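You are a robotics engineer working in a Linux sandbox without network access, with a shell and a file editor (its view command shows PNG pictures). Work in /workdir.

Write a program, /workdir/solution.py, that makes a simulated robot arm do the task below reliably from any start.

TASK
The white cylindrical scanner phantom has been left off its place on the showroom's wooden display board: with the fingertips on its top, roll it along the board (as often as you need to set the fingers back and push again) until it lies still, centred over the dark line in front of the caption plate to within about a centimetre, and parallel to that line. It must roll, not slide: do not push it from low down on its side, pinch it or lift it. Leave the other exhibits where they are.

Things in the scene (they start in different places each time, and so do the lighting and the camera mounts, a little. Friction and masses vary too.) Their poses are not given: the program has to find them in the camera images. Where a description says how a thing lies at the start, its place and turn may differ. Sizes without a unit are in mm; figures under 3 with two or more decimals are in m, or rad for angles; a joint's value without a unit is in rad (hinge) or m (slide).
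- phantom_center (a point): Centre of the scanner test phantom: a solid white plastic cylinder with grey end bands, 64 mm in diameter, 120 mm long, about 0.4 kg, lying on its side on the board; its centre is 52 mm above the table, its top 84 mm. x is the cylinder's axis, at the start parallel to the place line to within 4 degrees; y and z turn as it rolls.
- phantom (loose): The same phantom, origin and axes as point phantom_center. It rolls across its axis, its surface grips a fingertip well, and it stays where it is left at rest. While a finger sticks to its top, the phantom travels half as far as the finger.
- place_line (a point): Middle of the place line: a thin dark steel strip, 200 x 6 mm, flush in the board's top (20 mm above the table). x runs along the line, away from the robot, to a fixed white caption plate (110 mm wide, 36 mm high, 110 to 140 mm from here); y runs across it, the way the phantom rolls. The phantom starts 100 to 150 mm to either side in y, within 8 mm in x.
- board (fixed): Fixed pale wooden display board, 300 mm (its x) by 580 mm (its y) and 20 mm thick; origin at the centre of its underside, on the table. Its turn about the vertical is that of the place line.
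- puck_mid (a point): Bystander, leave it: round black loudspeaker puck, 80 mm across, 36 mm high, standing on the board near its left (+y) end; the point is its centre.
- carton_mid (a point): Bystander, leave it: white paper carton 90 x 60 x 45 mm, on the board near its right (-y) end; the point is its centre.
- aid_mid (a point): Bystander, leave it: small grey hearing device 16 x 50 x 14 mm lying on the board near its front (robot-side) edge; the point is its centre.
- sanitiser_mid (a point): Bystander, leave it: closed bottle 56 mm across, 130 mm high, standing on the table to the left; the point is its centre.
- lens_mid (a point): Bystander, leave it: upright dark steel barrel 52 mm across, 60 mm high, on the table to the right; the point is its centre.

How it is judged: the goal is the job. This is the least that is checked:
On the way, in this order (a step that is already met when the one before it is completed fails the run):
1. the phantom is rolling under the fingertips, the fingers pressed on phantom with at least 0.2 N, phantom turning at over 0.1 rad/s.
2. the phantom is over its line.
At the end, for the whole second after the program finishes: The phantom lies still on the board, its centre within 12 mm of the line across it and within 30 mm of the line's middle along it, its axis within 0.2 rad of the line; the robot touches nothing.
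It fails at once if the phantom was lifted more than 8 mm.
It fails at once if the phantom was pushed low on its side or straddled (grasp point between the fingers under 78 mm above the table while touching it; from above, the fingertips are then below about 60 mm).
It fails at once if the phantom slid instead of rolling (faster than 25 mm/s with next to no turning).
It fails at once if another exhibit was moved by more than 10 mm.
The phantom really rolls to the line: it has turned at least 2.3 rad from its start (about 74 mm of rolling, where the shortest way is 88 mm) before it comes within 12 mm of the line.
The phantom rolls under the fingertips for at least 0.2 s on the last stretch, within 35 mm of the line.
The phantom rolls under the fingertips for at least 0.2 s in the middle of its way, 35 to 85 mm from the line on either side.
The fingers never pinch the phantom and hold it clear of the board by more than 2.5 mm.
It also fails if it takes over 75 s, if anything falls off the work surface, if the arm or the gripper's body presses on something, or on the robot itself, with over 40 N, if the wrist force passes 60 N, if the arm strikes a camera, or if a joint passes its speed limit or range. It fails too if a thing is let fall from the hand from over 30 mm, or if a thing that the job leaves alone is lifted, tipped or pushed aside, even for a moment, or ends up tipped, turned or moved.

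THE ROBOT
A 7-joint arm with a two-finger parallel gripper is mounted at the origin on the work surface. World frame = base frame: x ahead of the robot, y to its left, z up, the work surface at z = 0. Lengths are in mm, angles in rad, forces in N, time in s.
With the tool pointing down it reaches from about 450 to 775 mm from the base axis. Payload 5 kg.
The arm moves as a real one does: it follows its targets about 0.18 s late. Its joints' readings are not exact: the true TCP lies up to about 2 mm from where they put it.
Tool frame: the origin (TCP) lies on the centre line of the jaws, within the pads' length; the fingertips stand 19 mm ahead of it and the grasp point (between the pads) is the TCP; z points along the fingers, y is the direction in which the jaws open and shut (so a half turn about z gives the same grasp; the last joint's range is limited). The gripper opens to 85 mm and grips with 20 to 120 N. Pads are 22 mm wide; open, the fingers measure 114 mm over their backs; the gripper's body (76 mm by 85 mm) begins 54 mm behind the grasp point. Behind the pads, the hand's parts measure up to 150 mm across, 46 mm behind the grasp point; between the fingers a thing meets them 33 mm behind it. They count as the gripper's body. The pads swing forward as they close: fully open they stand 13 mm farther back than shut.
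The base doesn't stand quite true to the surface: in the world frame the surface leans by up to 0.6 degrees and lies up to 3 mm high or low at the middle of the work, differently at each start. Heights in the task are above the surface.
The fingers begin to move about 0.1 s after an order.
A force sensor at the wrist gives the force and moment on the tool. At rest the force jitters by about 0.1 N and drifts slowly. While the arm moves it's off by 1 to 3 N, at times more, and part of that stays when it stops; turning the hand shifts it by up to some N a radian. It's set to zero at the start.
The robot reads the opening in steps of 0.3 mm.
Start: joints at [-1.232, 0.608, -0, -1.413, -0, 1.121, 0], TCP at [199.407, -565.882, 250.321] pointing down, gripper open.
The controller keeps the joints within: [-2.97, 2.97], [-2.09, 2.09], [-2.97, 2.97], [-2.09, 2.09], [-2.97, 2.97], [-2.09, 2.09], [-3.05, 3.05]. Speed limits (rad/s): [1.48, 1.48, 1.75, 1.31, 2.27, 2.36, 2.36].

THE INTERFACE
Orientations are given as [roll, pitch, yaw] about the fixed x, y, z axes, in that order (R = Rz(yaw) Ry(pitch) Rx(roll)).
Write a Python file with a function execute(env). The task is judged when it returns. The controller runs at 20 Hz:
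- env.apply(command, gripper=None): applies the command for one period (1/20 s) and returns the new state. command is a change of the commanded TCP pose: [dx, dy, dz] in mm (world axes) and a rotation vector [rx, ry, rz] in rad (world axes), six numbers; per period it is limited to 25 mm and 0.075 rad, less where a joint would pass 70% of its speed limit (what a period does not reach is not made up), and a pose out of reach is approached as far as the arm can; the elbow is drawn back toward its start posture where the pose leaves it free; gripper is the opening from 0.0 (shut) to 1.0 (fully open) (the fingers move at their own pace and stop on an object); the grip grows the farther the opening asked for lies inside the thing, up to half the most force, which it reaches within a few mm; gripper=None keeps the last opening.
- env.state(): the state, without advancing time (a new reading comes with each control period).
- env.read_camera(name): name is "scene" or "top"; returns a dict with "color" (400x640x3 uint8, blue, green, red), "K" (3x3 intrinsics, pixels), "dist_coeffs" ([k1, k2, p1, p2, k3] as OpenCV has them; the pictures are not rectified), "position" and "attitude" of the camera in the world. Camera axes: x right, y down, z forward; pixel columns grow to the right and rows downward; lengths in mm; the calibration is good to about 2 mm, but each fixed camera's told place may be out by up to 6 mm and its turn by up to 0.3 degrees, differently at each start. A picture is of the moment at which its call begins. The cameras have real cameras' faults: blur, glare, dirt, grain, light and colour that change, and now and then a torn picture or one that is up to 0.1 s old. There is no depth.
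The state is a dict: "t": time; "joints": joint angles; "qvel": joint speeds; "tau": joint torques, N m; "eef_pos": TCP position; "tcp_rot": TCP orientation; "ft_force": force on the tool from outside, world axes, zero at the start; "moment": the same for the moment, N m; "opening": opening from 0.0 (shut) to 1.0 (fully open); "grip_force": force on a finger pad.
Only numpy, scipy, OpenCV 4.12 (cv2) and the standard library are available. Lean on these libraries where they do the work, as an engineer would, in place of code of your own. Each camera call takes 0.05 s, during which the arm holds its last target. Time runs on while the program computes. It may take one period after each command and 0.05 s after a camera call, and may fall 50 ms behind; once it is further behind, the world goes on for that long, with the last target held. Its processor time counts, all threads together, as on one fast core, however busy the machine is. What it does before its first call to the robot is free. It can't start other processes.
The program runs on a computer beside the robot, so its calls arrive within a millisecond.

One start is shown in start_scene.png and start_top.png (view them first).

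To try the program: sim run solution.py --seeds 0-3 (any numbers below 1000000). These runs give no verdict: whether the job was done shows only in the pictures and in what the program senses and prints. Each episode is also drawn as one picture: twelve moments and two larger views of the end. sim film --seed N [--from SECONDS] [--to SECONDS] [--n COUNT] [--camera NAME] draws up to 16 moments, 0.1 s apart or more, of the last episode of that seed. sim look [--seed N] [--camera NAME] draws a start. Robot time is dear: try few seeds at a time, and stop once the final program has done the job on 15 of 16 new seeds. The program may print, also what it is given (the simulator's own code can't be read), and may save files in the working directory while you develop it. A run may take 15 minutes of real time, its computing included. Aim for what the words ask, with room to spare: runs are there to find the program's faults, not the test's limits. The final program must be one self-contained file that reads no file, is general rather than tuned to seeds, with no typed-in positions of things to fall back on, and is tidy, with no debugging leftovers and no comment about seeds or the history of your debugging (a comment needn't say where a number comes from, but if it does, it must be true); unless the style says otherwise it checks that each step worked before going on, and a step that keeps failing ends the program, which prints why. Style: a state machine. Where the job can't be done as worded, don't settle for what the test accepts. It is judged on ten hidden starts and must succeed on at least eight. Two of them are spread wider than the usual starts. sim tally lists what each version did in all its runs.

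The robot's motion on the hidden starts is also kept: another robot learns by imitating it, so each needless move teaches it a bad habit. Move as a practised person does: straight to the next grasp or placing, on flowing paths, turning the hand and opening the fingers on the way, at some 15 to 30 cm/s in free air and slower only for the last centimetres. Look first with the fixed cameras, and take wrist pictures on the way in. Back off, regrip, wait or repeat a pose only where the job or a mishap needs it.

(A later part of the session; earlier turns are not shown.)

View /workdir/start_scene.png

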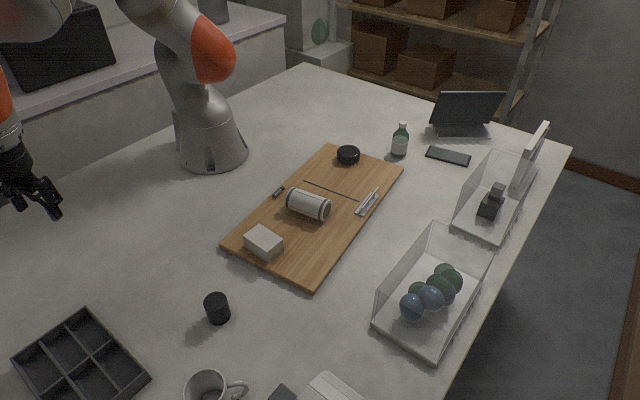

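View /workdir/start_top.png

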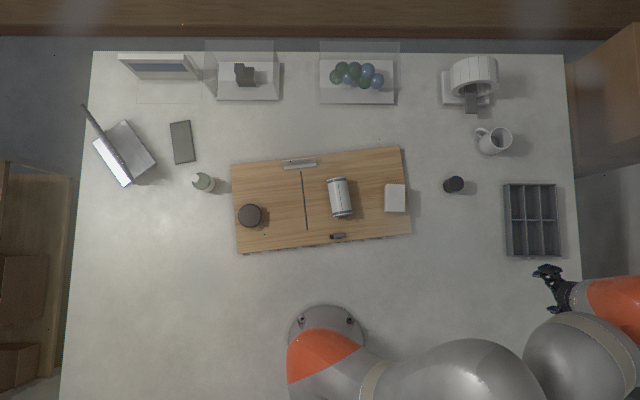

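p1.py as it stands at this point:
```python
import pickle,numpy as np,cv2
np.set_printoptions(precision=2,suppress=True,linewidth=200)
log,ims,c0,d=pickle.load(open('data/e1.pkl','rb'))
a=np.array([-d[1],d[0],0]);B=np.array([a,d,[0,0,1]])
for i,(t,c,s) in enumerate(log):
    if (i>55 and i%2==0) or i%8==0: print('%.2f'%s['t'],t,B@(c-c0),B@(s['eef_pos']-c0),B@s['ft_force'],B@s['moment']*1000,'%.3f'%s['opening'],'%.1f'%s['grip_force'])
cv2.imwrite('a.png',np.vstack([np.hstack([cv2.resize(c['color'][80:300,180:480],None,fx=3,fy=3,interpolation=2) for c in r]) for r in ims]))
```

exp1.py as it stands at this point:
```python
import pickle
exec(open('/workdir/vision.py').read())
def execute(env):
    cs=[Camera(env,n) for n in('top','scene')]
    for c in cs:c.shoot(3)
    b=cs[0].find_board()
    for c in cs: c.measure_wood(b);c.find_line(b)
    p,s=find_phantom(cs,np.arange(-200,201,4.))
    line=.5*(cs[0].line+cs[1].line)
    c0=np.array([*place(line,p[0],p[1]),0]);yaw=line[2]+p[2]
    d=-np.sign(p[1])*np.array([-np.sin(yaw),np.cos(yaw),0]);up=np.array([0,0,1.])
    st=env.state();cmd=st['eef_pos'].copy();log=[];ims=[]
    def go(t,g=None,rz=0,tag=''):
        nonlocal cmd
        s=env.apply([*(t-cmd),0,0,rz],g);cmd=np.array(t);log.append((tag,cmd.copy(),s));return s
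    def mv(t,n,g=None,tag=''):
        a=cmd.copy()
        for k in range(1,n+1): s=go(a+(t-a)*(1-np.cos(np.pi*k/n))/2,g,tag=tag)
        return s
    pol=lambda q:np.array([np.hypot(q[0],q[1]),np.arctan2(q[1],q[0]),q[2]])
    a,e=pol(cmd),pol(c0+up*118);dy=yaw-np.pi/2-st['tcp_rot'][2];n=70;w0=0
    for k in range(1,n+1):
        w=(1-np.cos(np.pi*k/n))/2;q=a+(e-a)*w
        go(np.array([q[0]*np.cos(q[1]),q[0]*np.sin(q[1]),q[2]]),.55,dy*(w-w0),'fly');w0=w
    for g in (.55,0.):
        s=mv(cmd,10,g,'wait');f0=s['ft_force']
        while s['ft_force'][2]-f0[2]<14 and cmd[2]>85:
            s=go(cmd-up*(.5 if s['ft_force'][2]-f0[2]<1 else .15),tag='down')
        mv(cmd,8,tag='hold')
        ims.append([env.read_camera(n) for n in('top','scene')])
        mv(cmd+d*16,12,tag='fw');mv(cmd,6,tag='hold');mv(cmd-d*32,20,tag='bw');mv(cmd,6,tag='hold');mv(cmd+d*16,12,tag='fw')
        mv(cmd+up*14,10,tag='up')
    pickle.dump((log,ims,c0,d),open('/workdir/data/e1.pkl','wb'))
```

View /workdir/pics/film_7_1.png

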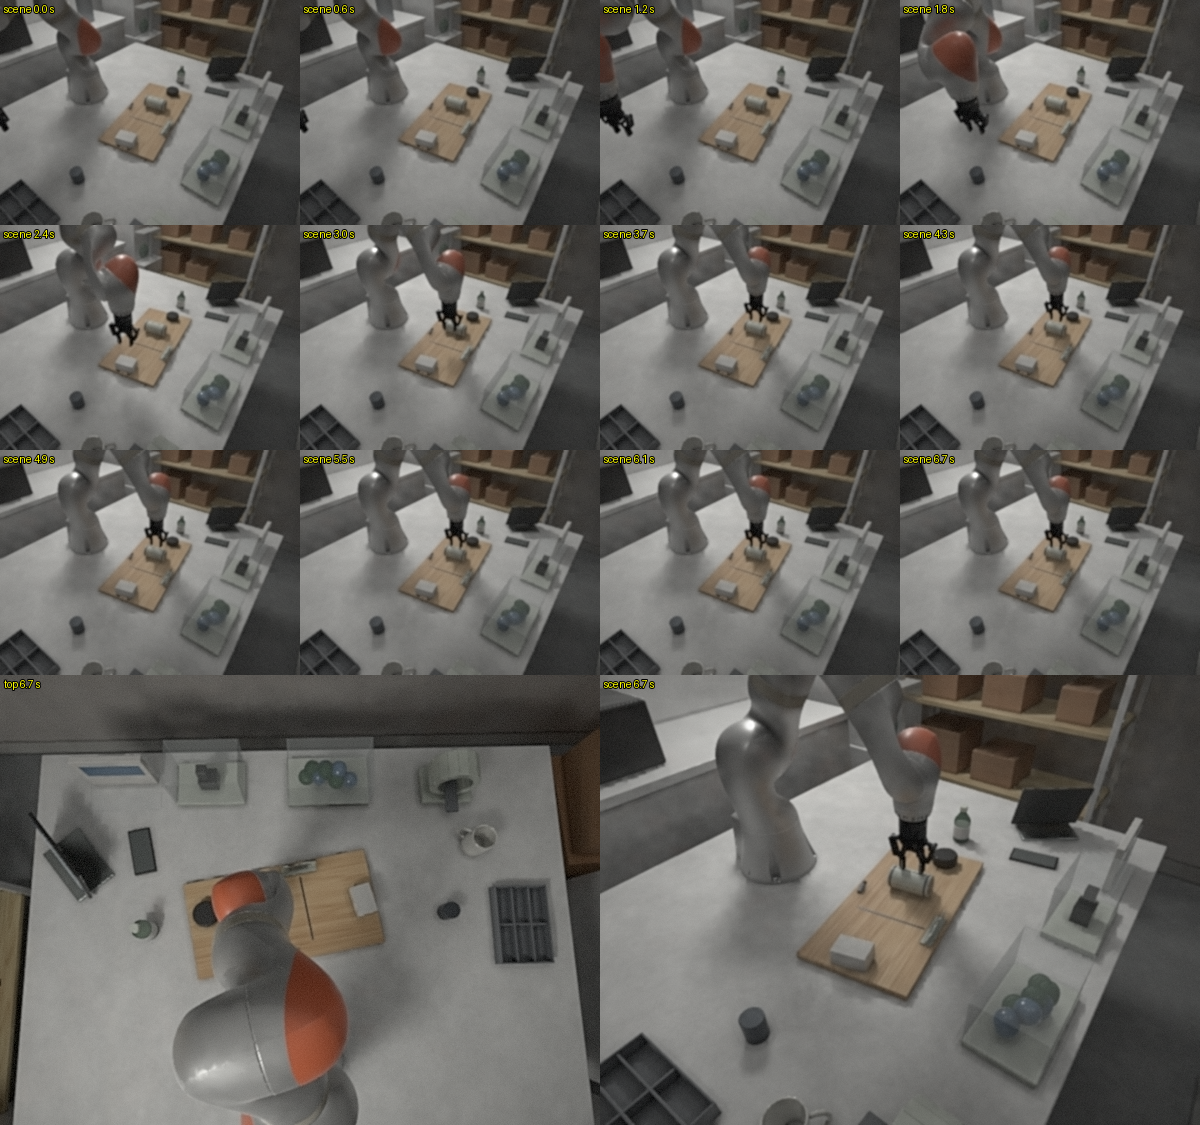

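```bash
cd /workdir; python3 - <<'E'
s=open('exp1.py').read()
i=s.index("    for g in (.55")
s=s[:i].replace("c0+up*118","c0+up*112").replace("log.append((tag,cmd.copy(),s));","log.append((tag,cmd.copy(),s));pickle.dump(log[-1],fh);fh.flush();").replace("ims=[]","ims=[];fh=open('/workdir/data/e1.log','wb');pickle.dump((c0,d),fh)")+'''    for g,z in ((.55,109),(0.,None),(.9,None)):
        s=mv(cmd,12,g,'wait')
        if z: mv(c0+up*z,4,tag='near')
        elif g==0: mv(c0+up*(zc+6),6,tag='near')
        else: mv(c0+up*(zc-2),10,tag='near')
        f0=s['ft_force']
        while s['ft_force'][2]-f0[2]<2 and cmd[2]>85:
            s=go(cmd-up*.15,tag='down')
        zc=cmd[2] if z else zc
        mv(cmd,8,tag='hold')
        if z:
            ims.append([env.read_camera(n) for n in('top','scene')]);pickle.dump(ims,open('/workdir/data/e1.pkl','wb'))
        mv(cmd+d*8,8,tag='fw');mv(cmd,4,tag='hold');mv(cmd-d*8,8,tag='bw');mv(cmd,4,tag='hold')
        for k in range(10): go(cmd+up*.1,tag='ease')
        mv(cmd+up*10,6,tag='up')
'''
open('exp1.py','w').write(s)
E
sim run exp1.py --seeds 1
cat > p1.py <<'E'
import pickle,numpy as np,cv2
np.set_printoptions(precision=2,suppress=True,linewidth=200)
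fh=open('data/e1.log','rb');c0,d=pickle.load(fh);log=[]
try:
    while 1: log.append(pickle.load(fh))
except EOFError: pass
a=np.array([d[1],-d[0],0]);B=np.array([a,d,[0,0,1]])
for i,(t,c,s) in enumerate(log):
    if (t in('hold','fw','bw','ease') or (t=='down' and log[min(i+4,len(log)-1)][0]!='down')) or i%5==0: print('%.2f'%s['t'],t,B@(c-c0),B@(s['eef_pos']-c0),B@s['ft_force'],(B@s['moment']*1000).round(),'%.3f'%s['opening'],'%.1f'%s['grip_force'])
E
python3 p1.py
```

```text
seed 1: ran (21.45 s)
  peaks (forces smoothed over 0.04 s; joint_speed as a share of its limit): {'wrist_N': 19.2, 'joint_speed': 0.43}
seed 1 drawn, picture: /workdir/pics/film_8_1.png
1 run
0.35 fly [354.59 628.53 250.25] [355.02 628.67 250.32] [ 0.06 -0.12  0.25] [ 3. -7. -2.] 0.999 0.0
0.60 fly [339.68 623.26 247.83] [350.62 627.17 249.6 ] [ 0.46  0.06 -0.05] [  3. -33.   7.] 0.693 0.0
0.85 fly [305.05 609.25 242.07] [329.11 619.26 246.07] [ 1.21  0.58 -0.02] [ 20. -36.   0.] 0.551 0.0
1.10 fly [254.62 583.94 233.25] [289.29 602.02 239.34] [ 1.6   0.07 -0.13] [ 22. -26.   2.] 0.551 0.0
1.35 fly [194.43 544.77 221.81] [235.44 572.68 229.7 ] [0.44 0.33 0.65] [ 17. -18.  -7.] 0.551 0.0
1.60 fly [131.95 490.55 208.34] [174.08 528.97 217.61] [ 0.58 -1.79 -1.45] [34. -0.  2.] 0.551 0.0
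1.85 fly [ 74.84 422.64 193.51] [112.84 470.44 203.7 ] [-1.22 -0.26  3.11] [20. 12.  1.] 0.551 0.0
2.10 fly [ 29.34 345.2  178.06] [ 59.06 399.3  188.65] [-0.52 -0.22 -0.31] [10. 29.  4.] 0.551 0.0
2.35 fly [ -1.07 264.45 162.76] [ 18.2  320.46 173.23] [-0.89 -0.62  0.76] [ 3. 29.  8.] 0.551 0.0
2.60 fly [-16.3  187.21 148.39] [ -7.31 240.44 158.21] [-0.03 -1.34  0.65] [-12.  28.   2.] 0.551 0.0
2.85 fly [-19.24 119.46 135.66] [-18.36 165.9  144.34] [-1.07 -0.03 -0.  ] [-24.  15.   3.] 0.551 0.0
3.10 fly [-14.54  65.33 125.21] [-18.51 102.27 132.33] [-0.13 -0.25 -0.47] [-28.   6.   1.] 0.551 0.0
3.35 fly [ -7.25  27.03 117.57] [-12.62  53.08 122.76] [ 1.1   0.1  -0.69] [-37.  -2.   2.] 0.551 0.0
3.60 fly [ -1.58   5.33 113.11] [ -5.56  20.01 116.13] [-0.08 -0.3  -1.26] [-24.  -5.   4.] 0.551 0.0
3.85 wait [  0.   0. 112.] [ -1.06   3.54 112.74] [-0.25 -0.88 -0.51] [-30. -15.   0.] 0.551 0.0
4.10 wait [  0.   0. 112.] [ -0.08   0.28 112.06] [ 0.15 -0.44 -0.46] [-11.  -6.   3.] 0.551 0.0
4.35 wait [  0.   0. 112.] [ -0.01   0.03 112.  ] [ 0.2  -0.47  0.02] [-8. -0. -1.] 0.551 0.0
4.60 near [  0.   0. 109.] [ -0.02  -0.   111.15] [-0.22 -0.03  0.24] [-1.  0. -3.] 0.551 0.0
4.85 down [  0.     0.   108.25] [  0.01  -0.   108.94] [-0.42 -0.24  0.33] [10. -1.  3.] 0.551 0.0
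5.10 down [  0.    0.  107.5] [  0.    -0.   108.03] [-0.18 -0.34  0.07] [-0. -4.  4.] 0.551 0.0
5.35 down [  0.     0.   106.75] [  0.    -0.   107.26] [-0.1  -0.21  0.42] [ 8. -7.  4.] 0.551 0.0
5.60 down [  0.   0. 106.] [ -0.    -0.   106.52] [ 0.16 -0.42  0.44] [ 4. -6. -4.] 0.551 0.0
5.85 down [  0.     0.   105.25] [  0.    -0.   105.76] [ 0.16 -0.1   0.38] [ 7. -4.  5.] 0.551 0.0
6.10 down [  0.    0.  104.5] [ -0.    -0.   105.01] [ 0.26 -0.34  0.45] [  0. -11.  -6.] 0.551 0.0
6.35 down [  0.     0.   103.75] [ -0.    -0.   104.27] [ 0.61 -0.23 -0.11] [ -0.  -4. -10.] 0.551 0.0
6.60 down [  0.   0. 103.] [ -0.     0.   103.52] [-0.13 -0.41 -0.03] [-4. -1. -4.] 0.551 0.0
6.85 down [  0.     0.   102.25] [  0.    -0.   102.76] [-0.16 -0.55  0.09] [ 4. -3.  8.] 0.551 0.0
7.10 down [  0.    0.  101.5] [ -0.     0.   102.02] [-0.21 -0.13  0.23] [ 5. -4. -1.] 0.551 0.0
7.35 down [  0.     0.   100.75] [  0.    -0.   101.26] [0.3  0.13 0.26] [ 1. -6.  5.] 0.551 0.0
7.60 down [  0.   0. 100.] [  0.    -0.   100.51] [ 0.09 -0.25  0.25] [ 3. -1. -9.] 0.551 0.0
7.70 down [ 0.   0.  99.7] [ -0.01  -0.   100.22] [-0.09  0.07  0.26] [ 7. -5.  8.] 0.551 0.0
7.75 down [ 0.    0.   99.55] [ -0.    -0.   100.07] [-0.02  0.24  0.62] [ 6. -5.  1.] 0.551 0.0
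7.80 down [ 0.   0.  99.4] [ 0.   -0.01 99.92] [ 0.01 -0.06  0.73] [10. -5.  5.] 0.551 0.0
7.85 down [ 0.    0.   99.25] [-0.   -0.   99.77] [ 0.19 -0.3   2.08] [ 11. -89.   5.] 0.551 0.8
7.90 hold [ 0.    0.   99.25] [-0.01 -0.01 99.65] [ 0.58 -0.04  5.62] [  27. -309.    0.] 0.551 2.7
7.95 hold [ 0.    0.   99.25] [-0.01 -0.01 99.57] [0.99 0.1  8.92] [  45. -496.    1.] 0.551 4.3
8.00 hold [ 0.    0.   99.25] [-0.02 -0.01 99.53] [ 1.4  -0.   11.25] [  62. -641.   -2.] 0.551 5.3
8.05 hold [ 0.    0.   99.25] [-0.03 -0.01 99.5 ] [ 1.67 -0.06 12.32] [  67. -732.   -4.] 0.551 6.0
8.10 hold [ 0.    0.   99.25] [-0.03 -0.01 99.48] [ 1.84  0.14 13.22] [  70. -783.   -3.] 0.551 6.3
8.15 hold [ 0.    0.   99.25] [-0.03 -0.01 99.47] [ 1.9   0.06 13.7 ] [  75. -813.   -5.] 0.551 6.6
8.20 hold [ 0.    0.   99.25] [-0.03 -0.01 99.47] [ 1.84  0.01 13.85] [  79. -836.   -8.] 0.551 6.7
8.25 hold [ 0.    0.   99.25] [-0.03 -0.01 99.46] [ 2.01  0.21 14.01] [  83. -850.   -6.] 0.551 6.8
8.40 fw [-0.    0.3  99.25] [-0.03  0.01 99.46] [ 1.91  0.14 14.35] [  94. -852.   -1.] 0.551 6.9
8.45 fw [ 0.    1.17 99.25] [-0.04  0.09 99.46] [ 1.89 -0.19 14.18] [  45. -853.   -8.] 0.551 6.9
8.50 fw [-0.    2.47 99.25] [-0.03  0.26 99.46] [ 1.83 -0.3  14.39] [  37. -851.  -14.] 0.551 6.9
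8.55 fw [ 0.    4.   99.25] [-0.04  0.71 99.46] [ 2.17 -0.69 14.36] [  32. -848.  -12.] 0.551 6.9
8.60 fw [ 0.    5.53 99.25] [-0.04  1.49 99.46] [ 2.32 -1.09 13.82] [  31. -845.   -6.] 0.551 6.9
8.65 fw [ 0.    6.83 99.25] [-0.04  2.52 99.46] [ 2.33 -0.52 13.89] [  16. -836.  -11.] 0.551 6.9
8.70 fw [ 0.    7.7  99.25] [-0.05  3.71 99.46] [ 2.17 -0.19 13.59] [  29. -821.  -14.] 0.551 6.9
8.75 fw [ 0.    8.   99.25] [-0.06  4.89 99.46] [ 1.69 -0.23 13.79] [  21. -808.   -6.] 0.551 6.9
8.80 hold [ 0.    8.   99.25] [-0.06  5.92 99.46] [ 1.95 -0.15 13.65] [  19. -804.  -10.] 0.551 6.9
8.85 hold [ 0.    8.   99.25] [-0.07  6.69 99.46] [ 1.92  0.03 13.97] [  15. -794.   -6.] 0.551 6.8
8.90 hold [ 0.    8.   99.25] [-0.07  7.19 99.46] [ 2.2  -0.13 13.86] [  13. -788.   -9.] 0.551 6.8
8.95 hold [ 0.    8.   99.25] [-0.07  7.5  99.47] [ 2.1  -0.33 13.57] [  -4. -783.   -6.] 0.551 6.8
9.00 bw [ 0.    7.7  99.25] [-0.07  7.69 99.46] [ 2.02 -0.23 13.63] [  -4. -777.   -6.] 0.551 6.8
9.05 bw [ 0.    6.83 99.25] [-0.08  7.75 99.47] [ 1.94 -0.18 13.64] [  12. -776.   -4.] 0.551 6.8
9.10 bw [ 0.    5.53 99.25] [-0.06  7.6  99.46] [ 2.12  0.25 13.58] [  56. -788.    4.] 0.551 6.8
9.15 bw [ 0.    4.   99.25] [-0.05  7.2  99.46] [ 1.95  0.38 14.2 ] [  62. -810.   -0.] 0.551 6.9
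9.20 bw [-0.    2.47 99.25] [-0.04  6.45 99.46] [ 1.92  0.1  14.4 ] [  67. -861.    3.] 0.551 7.0
9.25 bw [ 0.    1.17 99.25] [-0.03  5.43 99.46] [ 1.93 -0.13 14.26] [  55. -895.    0.] 0.551 7.0
9.30 bw [-0.    0.3  99.25] [-0.02  4.25 99.45] [ 2.11 -0.65 14.17] [  56. -912.   -7.] 0.551 7.0
9.35 bw [ 0.    0.   99.25] [-0.02  3.06 99.45] [ 2.75 -0.07 14.33] [  65. -919.   -1.] 0.551 7.1
9.40 hold [ 0.    0.   99.25] [-0.02  2.05 99.45] [ 2.76 -0.45 13.7 ] [  50. -938.  -11.] 0.551 7.1
9.45 hold [ 0.    0.   99.25] [-0.01  1.29 99.46] [ 2.62 -0.19 14.2 ] [  66. -941.   -7.] 0.551 7.1
9.50 hold [ 0.    0.   99.25] [-0.01  0.79 99.46] [ 2.38  0.01 14.01] [  74. -941.   -8.] 0.551 7.1
9.55 hold [ 0.    0.   99.25] [-0.01  0.48 99.45] [ 2.23 -0.25 14.3 ] [  79. -938.   -5.] 0.551 7.1
9.60 ease [ 0.    0.   99.35] [-0.    0.28 99.46] [ 2.32 -0.22 14.39] [  85. -937.   -1.] 0.551 7.1
9.65 ease [ 0.    0.   99.45] [-0.01  0.17 99.47] [ 2.23  0.06 13.76] [  90. -900.   -6.] 0.551 6.8
9.70 ease [ 0.    0.   99.55] [-0.01  0.1  99.5 ] [ 2.02 -0.08 12.45] [  82. -819.   -1.] 0.551 6.1
9.75 ease [ 0.    0.   99.65] [-0.    0.05 99.54] [ 1.78 -0.09 10.84] [  65. -706.    1.] 0.551 5.1
9.80 ease [ 0.    0.   99.75] [ 0.    0.03 99.59] [ 1.71 -0.03  8.71] [  55. -572.   -4.] 0.551 4.1
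9.85 ease [ 0.    0.   99.85] [ 0.01  0.02 99.64] [ 1.37 -0.13  6.35] [  43. -437.   -5.] 0.551 3.0
9.90 ease [ 0.    0.   99.95] [ 0.01  0.01 99.7 ] [ 1.   -0.05  4.18] [  26. -311.   -6.] 0.551 2.0
9.95 ease [  0.     0.   100.05] [ 0.01  0.   99.76] [ 0.77 -0.13  2.13] [  16. -183.    2.] 0.551 1.0
10.00 ease [  0.     0.   100.15] [ 0.02  0.   99.83] [ 0.3  -0.15  0.48] [ -1. -81.  -2.] 0.551 0.2
10.05 ease [  0.     0.   100.25] [ 0.01 -0.   99.91] [-0.12 -0.21  0.35] [ 3. -4. -2.] 0.551 0.0
10.20 up [  0.     0.   105.25] [  0.03  -0.   100.71] [-0.49 -0.02 -0.02] [-1.  4.  7.] 0.551 0.0
10.45 wait [  0.     0.   110.25] [ -0.04  -0.01 107.93] [-0.31 -0.37  1.12] [ 8.  2. 13.] 0.551 0.0
10.70 wait [  0.     0.   110.25] [ -0.01   0.   110.06] [-0.26 -0.21 -0.11] [-1.  0.  3.] 0.132 0.0
10.95 wait [  0.     0.   110.25] [  0.    -0.   110.23] [-0.46 -0.24 -0.13] [3. 1. 6.] 0.000 0.0
11.20 near [  0.     0.   105.58] [ -0.03  -0.01 108.75] [-0.09 -0.07  0.37] [ 4. -4.  1.] 0.000 0.0
11.45 down [  0.     0.   104.65] [  0.01   0.   105.5 ] [-0.3   0.18  0.01] [ 4. -6.  3.] 0.000 0.0
11.70 down [  0.    0.  103.9] [  0.    -0.   104.44] [-0.03  0.17 -0.22] [ 5. -4. -2.] 0.000 0.0
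11.95 down [  0.     0.   103.15] [  0.    -0.   103.67] [-0.08  0.33  0.06] [2. 3. 8.] 0.000 0.0
12.20 down [  0.    0.  102.4] [  0.    -0.   102.91] [-0.22 -0.01 -0.07] [ 2. -8.  2.] 0.000 0.0
12.35 down [  0.     0.   101.95] [ -0.    -0.01 102.47] [-0.21  0.34  0.24] [11. -6.  4.] 0.000 0.0
12.40 down [  0.    0.  101.8] [  0.01  -0.   102.31] [-0.05  0.35  0.39] [ 7. -2. -2.] 0.000 0.0
12.45 down [  0.     0.   101.65] [  0.     0.   102.16] [-0.02  0.17  0.54] [  6. -10.  -3.] 0.000 0.0
12.50 down [  0.    0.  101.5] [ -0.    -0.01 102.02] [ 0.45 -0.13  3.62] [  19. -104.    2.] 0.000 1.6
12.55 hold [  0.    0.  101.5] [ -0.03  -0.01 101.93] [ 1.34 -0.03  8.74] [  52. -328.   -8.] 0.000 4.1
12.60 hold [  0.    0.  101.5] [ -0.05  -0.01 101.87] [ 2.33 -0.05 12.77] [  71. -517.  -12.] 0.000 6.0
12.65 hold [  0.    0.  101.5] [ -0.06  -0.01 101.84] [ 2.86 -0.24 15.3 ] [  87. -643.  -14.] 0.000 7.3
12.70 hold [  0.    0.  101.5] [ -0.07  -0.02 101.82] [ 3.32 -0.17 16.84] [  93. -726.  -13.] 0.000 8.0
12.75 hold [  0.    0.  101.5] [ -0.07  -0.01 101.8 ] [ 3.69 -0.05 17.68] [ 109. -778.  -21.] 0.000 8.5
12.80 hold [  0.    0.  101.5] [ -0.08  -0.01 101.8 ] [ 3.6  -0.11 18.37] [ 113. -806.  -12.] 0.000 8.8
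12.85 hold [  0.    0.  101.5] [ -0.08  -0.01 101.79] [ 3.61 -0.21 18.68] [ 116. -820.  -18.] 0.000 8.9
12.90 hold [  0.    0.  101.5] [ -0.08  -0.02 101.79] [ 3.66 -0.19 18.72] [ 118. -835.  -15.] 0.000 9.0
12.95 fw [ -0.    0.3 101.5] [ -0.08  -0.01 101.79] [ 3.93 -0.27 19.08] [ 109. -838.  -24.] 0.000 9.1
13.00 fw [  0.     1.17 101.5 ] [ -0.09   0.07 101.79] [ 3.82 -0.1  18.91] [  62. -846.  -16.] 0.000 9.1
13.05 fw [ -0.     2.47 101.5 ] [ -0.09   0.25 101.79] [ 4.   -0.64 19.1 ] [  46. -842.  -24.] 0.000 9.1
13.10 fw [  0.    4.  101.5] [ -0.09   0.7  101.79] [ 3.85 -0.84 18.71] [  35. -832.  -17.] 0.000 9.1
13.15 fw [  0.     5.53 101.5 ] [ -0.1    1.47 101.79] [ 3.89 -0.72 18.92] [  36. -829.  -18.] 0.000 9.1
13.20 fw [  0.     6.83 101.5 ] [ -0.1    2.51 101.79] [ 4.02 -0.44 18.9 ] [  35. -820.  -17.] 0.000 9.1
13.25 fw [  0.    7.7 101.5] [ -0.1    3.7  101.79] [ 2.77 -0.91 18.64] [  28. -800.   -6.] 0.000 9.1
13.30 fw [  0.    8.  101.5] [ -0.11   4.89 101.79] [ 3.05 -0.74 18.53] [  29. -793.   -3.] 0.000 9.1
13.35 hold [  0.    8.  101.5] [ -0.11   5.92 101.79] [ 2.93  0.01 18.26] [  25. -780.    0.] 0.000 9.1
13.40 hold [  0.    8.  101.5] [ -0.12   6.68 101.79] [ 3.32  0.28 18.33] [  22. -773.    3.] 0.000 9.0
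13.45 hold [  0.    8.  101.5] [ -0.12   7.18 101.79] [ 3.32  0.14 18.46] [   5. -765.    2.] 0.000 9.0
13.50 hold [  0.    8.  101.5] [ -0.13   7.49 101.79] [ 3.31 -0.42 18.48] [   2. -754.    2.] 0.000 9.0
13.55 bw [  0.    7.7 101.5] [ -0.12   7.69 101.79] [ 2.98 -0.43 18.29] [   2. -753.    2.] 0.000 9.0
13.60 bw [  0.     6.83 101.5 ] [ -0.12   7.75 101.79] [ 3.02 -0.21 18.27] [  11. -750.   -2.] 0.000 9.0
13.65 bw [  0.     5.53 101.5 ] [ -0.12   7.59 101.79] [ 2.87  0.12 18.16] [  60. -765.    2.] 0.000 9.0
13.70 bw [  0.    4.  101.5] [ -0.11   7.18 101.79] [ 3.39  0.17 17.84] [  63. -789.    3.] 0.000 9.1
13.75 bw [ -0.     2.47 101.5 ] [ -0.1    6.45 101.79] [ 3.24  0.17 18.46] [  67. -832.   -3.] 0.000 9.2
13.80 bw [  0.     1.17 101.5 ] [ -0.08   5.42 101.79] [ 3.45  0.6  18.11] [  68. -871.   -0.] 0.000 9.3
13.85 bw [ -0.    0.3 101.5] [ -0.08   4.24 101.79] [ 3.63 -0.37 17.87] [  72. -895.   -7.] 0.000 9.3
13.90 bw [  0.    0.  101.5] [ -0.08   3.06 101.79] [ 4.   -0.29 18.4 ] [  71. -911.  -13.] 0.000 9.3
13.95 hold [  0.    0.  101.5] [ -0.06   2.04 101.78] [ 4.39 -0.46 18.48] [  77. -918.  -20.] 0.000 9.3
14.00 hold [  0.    0.  101.5] [ -0.07   1.28 101.79] [ 3.98 -0.06 18.76] [  87. -919.  -13.] 0.000 9.3
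14.05 hold [  0.    0.  101.5] [ -0.06   0.78 101.78] [ 3.96  0.04 19.01] [  95. -925.  -15.] 0.000 9.3
14.10 hold [  0.    0.  101.5] [ -0.05   0.47 101.78] [ 4.24 -0.32 18.89] [ 101. -923.  -19.] 0.000 9.3
14.15 ease [  0.    0.  101.6] [ -0.06   0.27 101.78] [ 3.85 -0.01 18.85] [ 109. -923.  -11.] 0.000 9.3
14.20 ease [  0.    0.  101.7] [ -0.05   0.16 101.79] [ 3.67 -0.14 18.01] [ 105. -892.  -13.] 0.000 8.9
14.25 ease [  0.    0.  101.8] [ -0.05   0.09 101.82] [ 3.45 -0.09 16.35] [  94. -815.  -12.] 0.000 8.0
14.30 ease [  0.    0.  101.9] [ -0.04   0.05 101.85] [ 3.   -0.09 13.71] [  80. -708.  -14.] 0.000 6.8
14.35 ease [  0.   0. 102.] [ -0.03   0.03 101.89] [ 2.51 -0.02 11.13] [  66. -594.   -5.] 0.000 5.5
14.40 ease [  0.    0.  102.1] [ -0.02   0.01 101.93] [ 2.02 -0.17  8.29] [  49. -462.   -9.] 0.000 4.1
14.45 ease [  0.    0.  102.2] [ -0.01   0.01 101.99] [ 1.76 -0.26  5.49] [  27. -335.   -7.] 0.000 2.7
14.50 ease [  0.    0.  102.3] [  0.01   0.01 102.03] [ 1.   -0.43  2.71] [  17. -216.  -11.] 0.000 1.5
14.55 ease [  0.    0.  102.4] [  0.02   0.   102.1 ] [ 0.44 -0.3   0.81] [  -3. -100.   -5.] 0.000 0.5
14.60 ease [  0.    0.  102.5] [  0.01   0.   102.17] [-0.18 -0.31 -0.07] [-2. -7.  1.] 0.000 0.0
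14.70 up [  0.   0. 105.] [  0.02  -0.   102.45] [-0.43 -0.24 -0.27] [-4. -3.  1.] 0.000 0.0
14.95 wait [  0.    0.  112.5] [ -0.02   0.   108.89] [0.37 0.1  0.02] [  2. -11.   2.] 0.000 0.0
15.20 wait [  0.    0.  112.5] [ -0.02  -0.   112.18] [ 0.02  0.36 -0.15] [ 7. -9.  3.] 0.331 0.0
15.45 wait [  0.    0.  112.5] [  0.    -0.   112.47] [-0.06  0.29 -0.27] [-9. -1.  1.] 0.765 0.0
15.70 near [  0.     0.   107.23] [ -0.03  -0.   111.57] [ 0.36  0.39 -0.11] [ -3. -10.  -3.] 0.901 0.0
15.95 near [ 0.    0.   97.62] [ -0.02  -0.01 103.45] [-0.09  0.28  0.18] [-2. -7. -1.] 0.901 0.0
16.20 down [ 0.    0.   96.65] [ 0.02 -0.   97.75] [ 0.42 -0.2   0.12] [ 4. -8. -5.] 0.901 0.0
16.45 down [ 0.   0.  95.9] [ 0.   -0.   96.46] [-0.12 -0.07  0.13] [ 5. -8. -4.] 0.901 0.0
16.70 down [ 0.    0.   95.15] [ 0.   -0.   95.67] [ 0.38 -0.26  0.44] [10. -8. -7.] 0.901 0.0
16.95 down [ 0.   0.  94.4] [ 0.   -0.01 94.92] [ 0.4  -0.08  0.38] [ -1.  -2. -10.] 0.901 0.0
17.20 down [ 0.    0.   93.65] [-0.    0.   94.17] [ 0.06 -0.38  0.15] [ 1. -4. -3.] 0.901 0.0
17.45 down [ 0.   0.  92.9] [-0.   -0.   93.42] [-0.02 -0.4   0.38] [-2.  1.  2.] 0.901 0.0
17.60 down [ 0.    0.   92.45] [-0.   -0.   92.97] [-0.12 -0.2   0.3 ] [ 5.  1. -4.] 0.901 0.0
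17.65 down [ 0.   0.  92.3] [ 0.   -0.01 92.81] [ 0.12 -0.13  0.07] [-2.  2.  2.] 0.901 0.0
17.70 down [ 0.    0.   92.15] [ 0.   -0.   92.66] [-0.21 -0.54 -0.18] [-0. -2. -4.] 0.901 0.0
17.75 down [ 0.  0. 92.] [ 0.   -0.   92.52] [-0.01 -0.36  1.89] [   4. -103.   -4.] 0.901 0.8
17.80 hold [ 0.  0. 92.] [-0.   -0.01 92.4 ] [ 0.73 -0.61  5.26] [  24. -349.  -10.] 0.901 2.6
17.85 hold [ 0.  0. 92.] [ 0.   -0.   92.32] [ 0.75 -0.58  8.57] [  39. -568.   -9.] 0.901 4.1
17.90 hold [ 0.  0. 92.] [ 0.   -0.   92.27] [ 1.17 -0.6  10.37] [  54. -716.   -2.] 0.901 5.1
17.95 hold [ 0.  0. 92.] [-0.   -0.01 92.24] [ 1.51 -0.61 11.83] [  57. -813.   -6.] 0.901 5.8
18.00 hold [ 0.  0. 92.] [ 0.   -0.01 92.22] [ 1.61 -0.61 12.71] [  69. -879.   -9.] 0.901 6.1
18.05 hold [ 0.  0. 92.] [-0.   -0.01 92.21] [ 1.73 -0.55 13.04] [  62. -916.  -13.] 0.901 6.4
18.10 hold [ 0.  0. 92.] [-0.01 -0.01 92.21] [ 1.64 -0.49 13.27] [  61. -928.   -9.] 0.901 6.5
18.15 hold [ 0.  0. 92.] [ 0.   -0.01 92.2 ] [ 1.83 -0.5  13.33] [  64. -945.   -7.] 0.901 6.6
18.20 fw [-0.   0.3 92. ] [-0.01 -0.   92.2 ] [ 1.81 -0.58 13.6 ] [  57. -949.  -13.] 0.901 6.6
18.25 fw [ 0.    1.17 92.  ] [-0.01  0.08 92.19] [ 1.69 -0.54 13.84] [  40. -957.  -15.] 0.901 6.7
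18.30 fw [-0.    2.47 92.  ] [-0.01  0.25 92.19] [ 1.63 -0.89 13.56] [  28. -954.  -11.] 0.901 6.7
18.35 fw [ 0.  4. 92.] [-0.01  0.71 92.19] [ 1.67 -0.79 13.85] [  28. -954.  -20.] 0.901 6.7
18.40 fw [ 0.    5.53 92.  ] [-0.01  1.48 92.2 ] [ 1.45 -0.36 13.52] [  27. -952.  -13.] 0.901 6.7
18.45 fw [ 0.    6.83 92.  ] [-0.02  2.52 92.2 ] [ 2.33 -0.73 13.64] [  16. -938.  -13.] 0.901 6.7
18.50 fw [ 0.   7.7 92. ] [-0.03  3.72 92.2 ] [ 2.13 -0.52 13.8 ] [  19. -924.  -10.] 0.901 6.7
18.55 fw [ 0.  8. 92.] [-0.03  4.9  92.2 ] [ 1.88 -0.19 13.76] [  24. -915.  -13.] 0.901 6.7
18.60 hold [ 0.  8. 92.] [-0.04  5.92 92.2 ] [ 1.73 -0.14 13.17] [  21. -902.   -2.] 0.901 6.7
18.65 hold [ 0.  8. 92.] [-0.03  6.69 92.19] [ 1.34 -0.09 13.22] [  17. -894.   -2.] 0.901 6.6
18.70 hold [ 0.  8. 92.] [-0.04  7.18 92.2 ] [ 1.19  0.   13.44] [  12. -882.    8.] 0.901 6.6
18.75 hold [ 0.  8. 92.] [-0.04  7.5  92.2 ] [ 1.28  0.2  13.48] [   2. -884.    3.] 0.901 6.6
18.80 bw [ 0.   7.7 92. ] [-0.04  7.69 92.2 ] [ 1.21  0.09 12.98] [  -1. -875.    5.] 0.901 6.6
18.85 bw [ 0.    6.83 92.  ] [-0.04  7.75 92.2 ] [ 1.05  0.05 13.34] [   8. -882.   -2.] 0.901 6.6
18.90 bw [ 0.    5.53 92.  ] [-0.03  7.59 92.2 ] [ 1.34  0.66 13.5 ] [  65. -894.   11.] 0.901 6.6
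18.95 bw [ 0.  4. 92.] [-0.03  7.2  92.2 ] [ 1.25  0.66 13.07] [  60. -920.    9.] 0.901 6.7
19.00 bw [-0.    2.47 92.  ] [-0.01  6.46 92.19] [ 1.81  0.37 13.36] [  62. -971.    1.] 0.901 6.8
19.05 bw [ 0.    1.17 92.  ] [-0.01  5.43 92.2 ] [ 1.95  0.17 13.28] [   58. -1003.     5.] 0.901 6.8
19.10 bw [-0.   0.3 92. ] [ 0.    4.25 92.19] [ 1.96 -0.03 13.4 ] [   54. -1021.     2.] 0.901 6.9
19.15 bw [ 0.  0. 92.] [ 0.    3.07 92.2 ] [ 2.42  0.43 13.23] [   56. -1030.    -4.] 0.901 6.9
19.20 hold [ 0.  0. 92.] [ 0.01  2.05 92.19] [ 2.36 -0.04 14.03] [   64. -1041.    -2.] 0.901 6.9
19.25 hold [ 0.  0. 92.] [ 0.01  1.29 92.19] [ 1.79  0.15 14.21] [   65. -1043.   -10.] 0.901 6.9
19.30 hold [ 0.  0. 92.] [ 0.02  0.79 92.19] [ 1.96  0.09 13.44] [   66. -1044.     2.] 0.901 6.9
19.35 hold [ 0.  0. 92.] [ 0.02  0.48 92.19] [ 1.82 -0.09 13.56] [   75. -1045.     4.] 0.901 6.9
19.40 ease [ 0.   0.  92.1] [ 0.02  0.29 92.2 ] [ 1.57  0.34 13.51] [   80. -1035.     2.] 0.901 6.9
19.45 ease [ 0.   0.  92.2] [ 0.02  0.17 92.2 ] [ 1.75  0.51 13.1 ] [  67. -998.    0.] 0.901 6.6
19.50 ease [ 0.   0.  92.3] [ 0.02  0.11 92.23] [ 1.7   0.18 11.85] [  77. -909.   -4.] 0.901 5.9
19.55 ease [ 0.   0.  92.4] [ 0.02  0.06 92.28] [1.33 0.2  9.85] [  63. -782.   -1.] 0.901 5.0
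19.60 ease [ 0.   0.  92.5] [ 0.02  0.03 92.32] [1.11 0.32 8.08] [  52. -634.    3.] 0.901 4.0
19.65 ease [ 0.   0.  92.6] [ 0.02  0.02 92.38] [0.82 0.26 5.82] [  36. -481.   -7.] 0.901 3.0
19.70 ease [ 0.   0.  92.7] [ 0.02  0.01 92.44] [0.74 0.41 3.94] [  19. -333.    1.] 0.901 1.9
19.75 ease [ 0.   0.  92.8] [ 0.01  0.   92.51] [0.49 0.37 1.87] [  13. -201.    5.] 0.901 1.0
19.80 ease [ 0.   0.  92.9] [ 0.02  0.   92.58] [0.04 0.51 0.4 ] [  4. -87.   5.] 0.901 0.3
19.85 ease [ 0.  0. 93.] [ 0.01 -0.   92.66] [-0.07  0.35 -0.2 ] [2. 1. 7.] 0.901 0.0
19.95 up [ 0.   0.  95.5] [ 0.01  0.   92.95] [-0.1   0.23 -0.39] [-5. -4.  2.] 0.901 0.0
```

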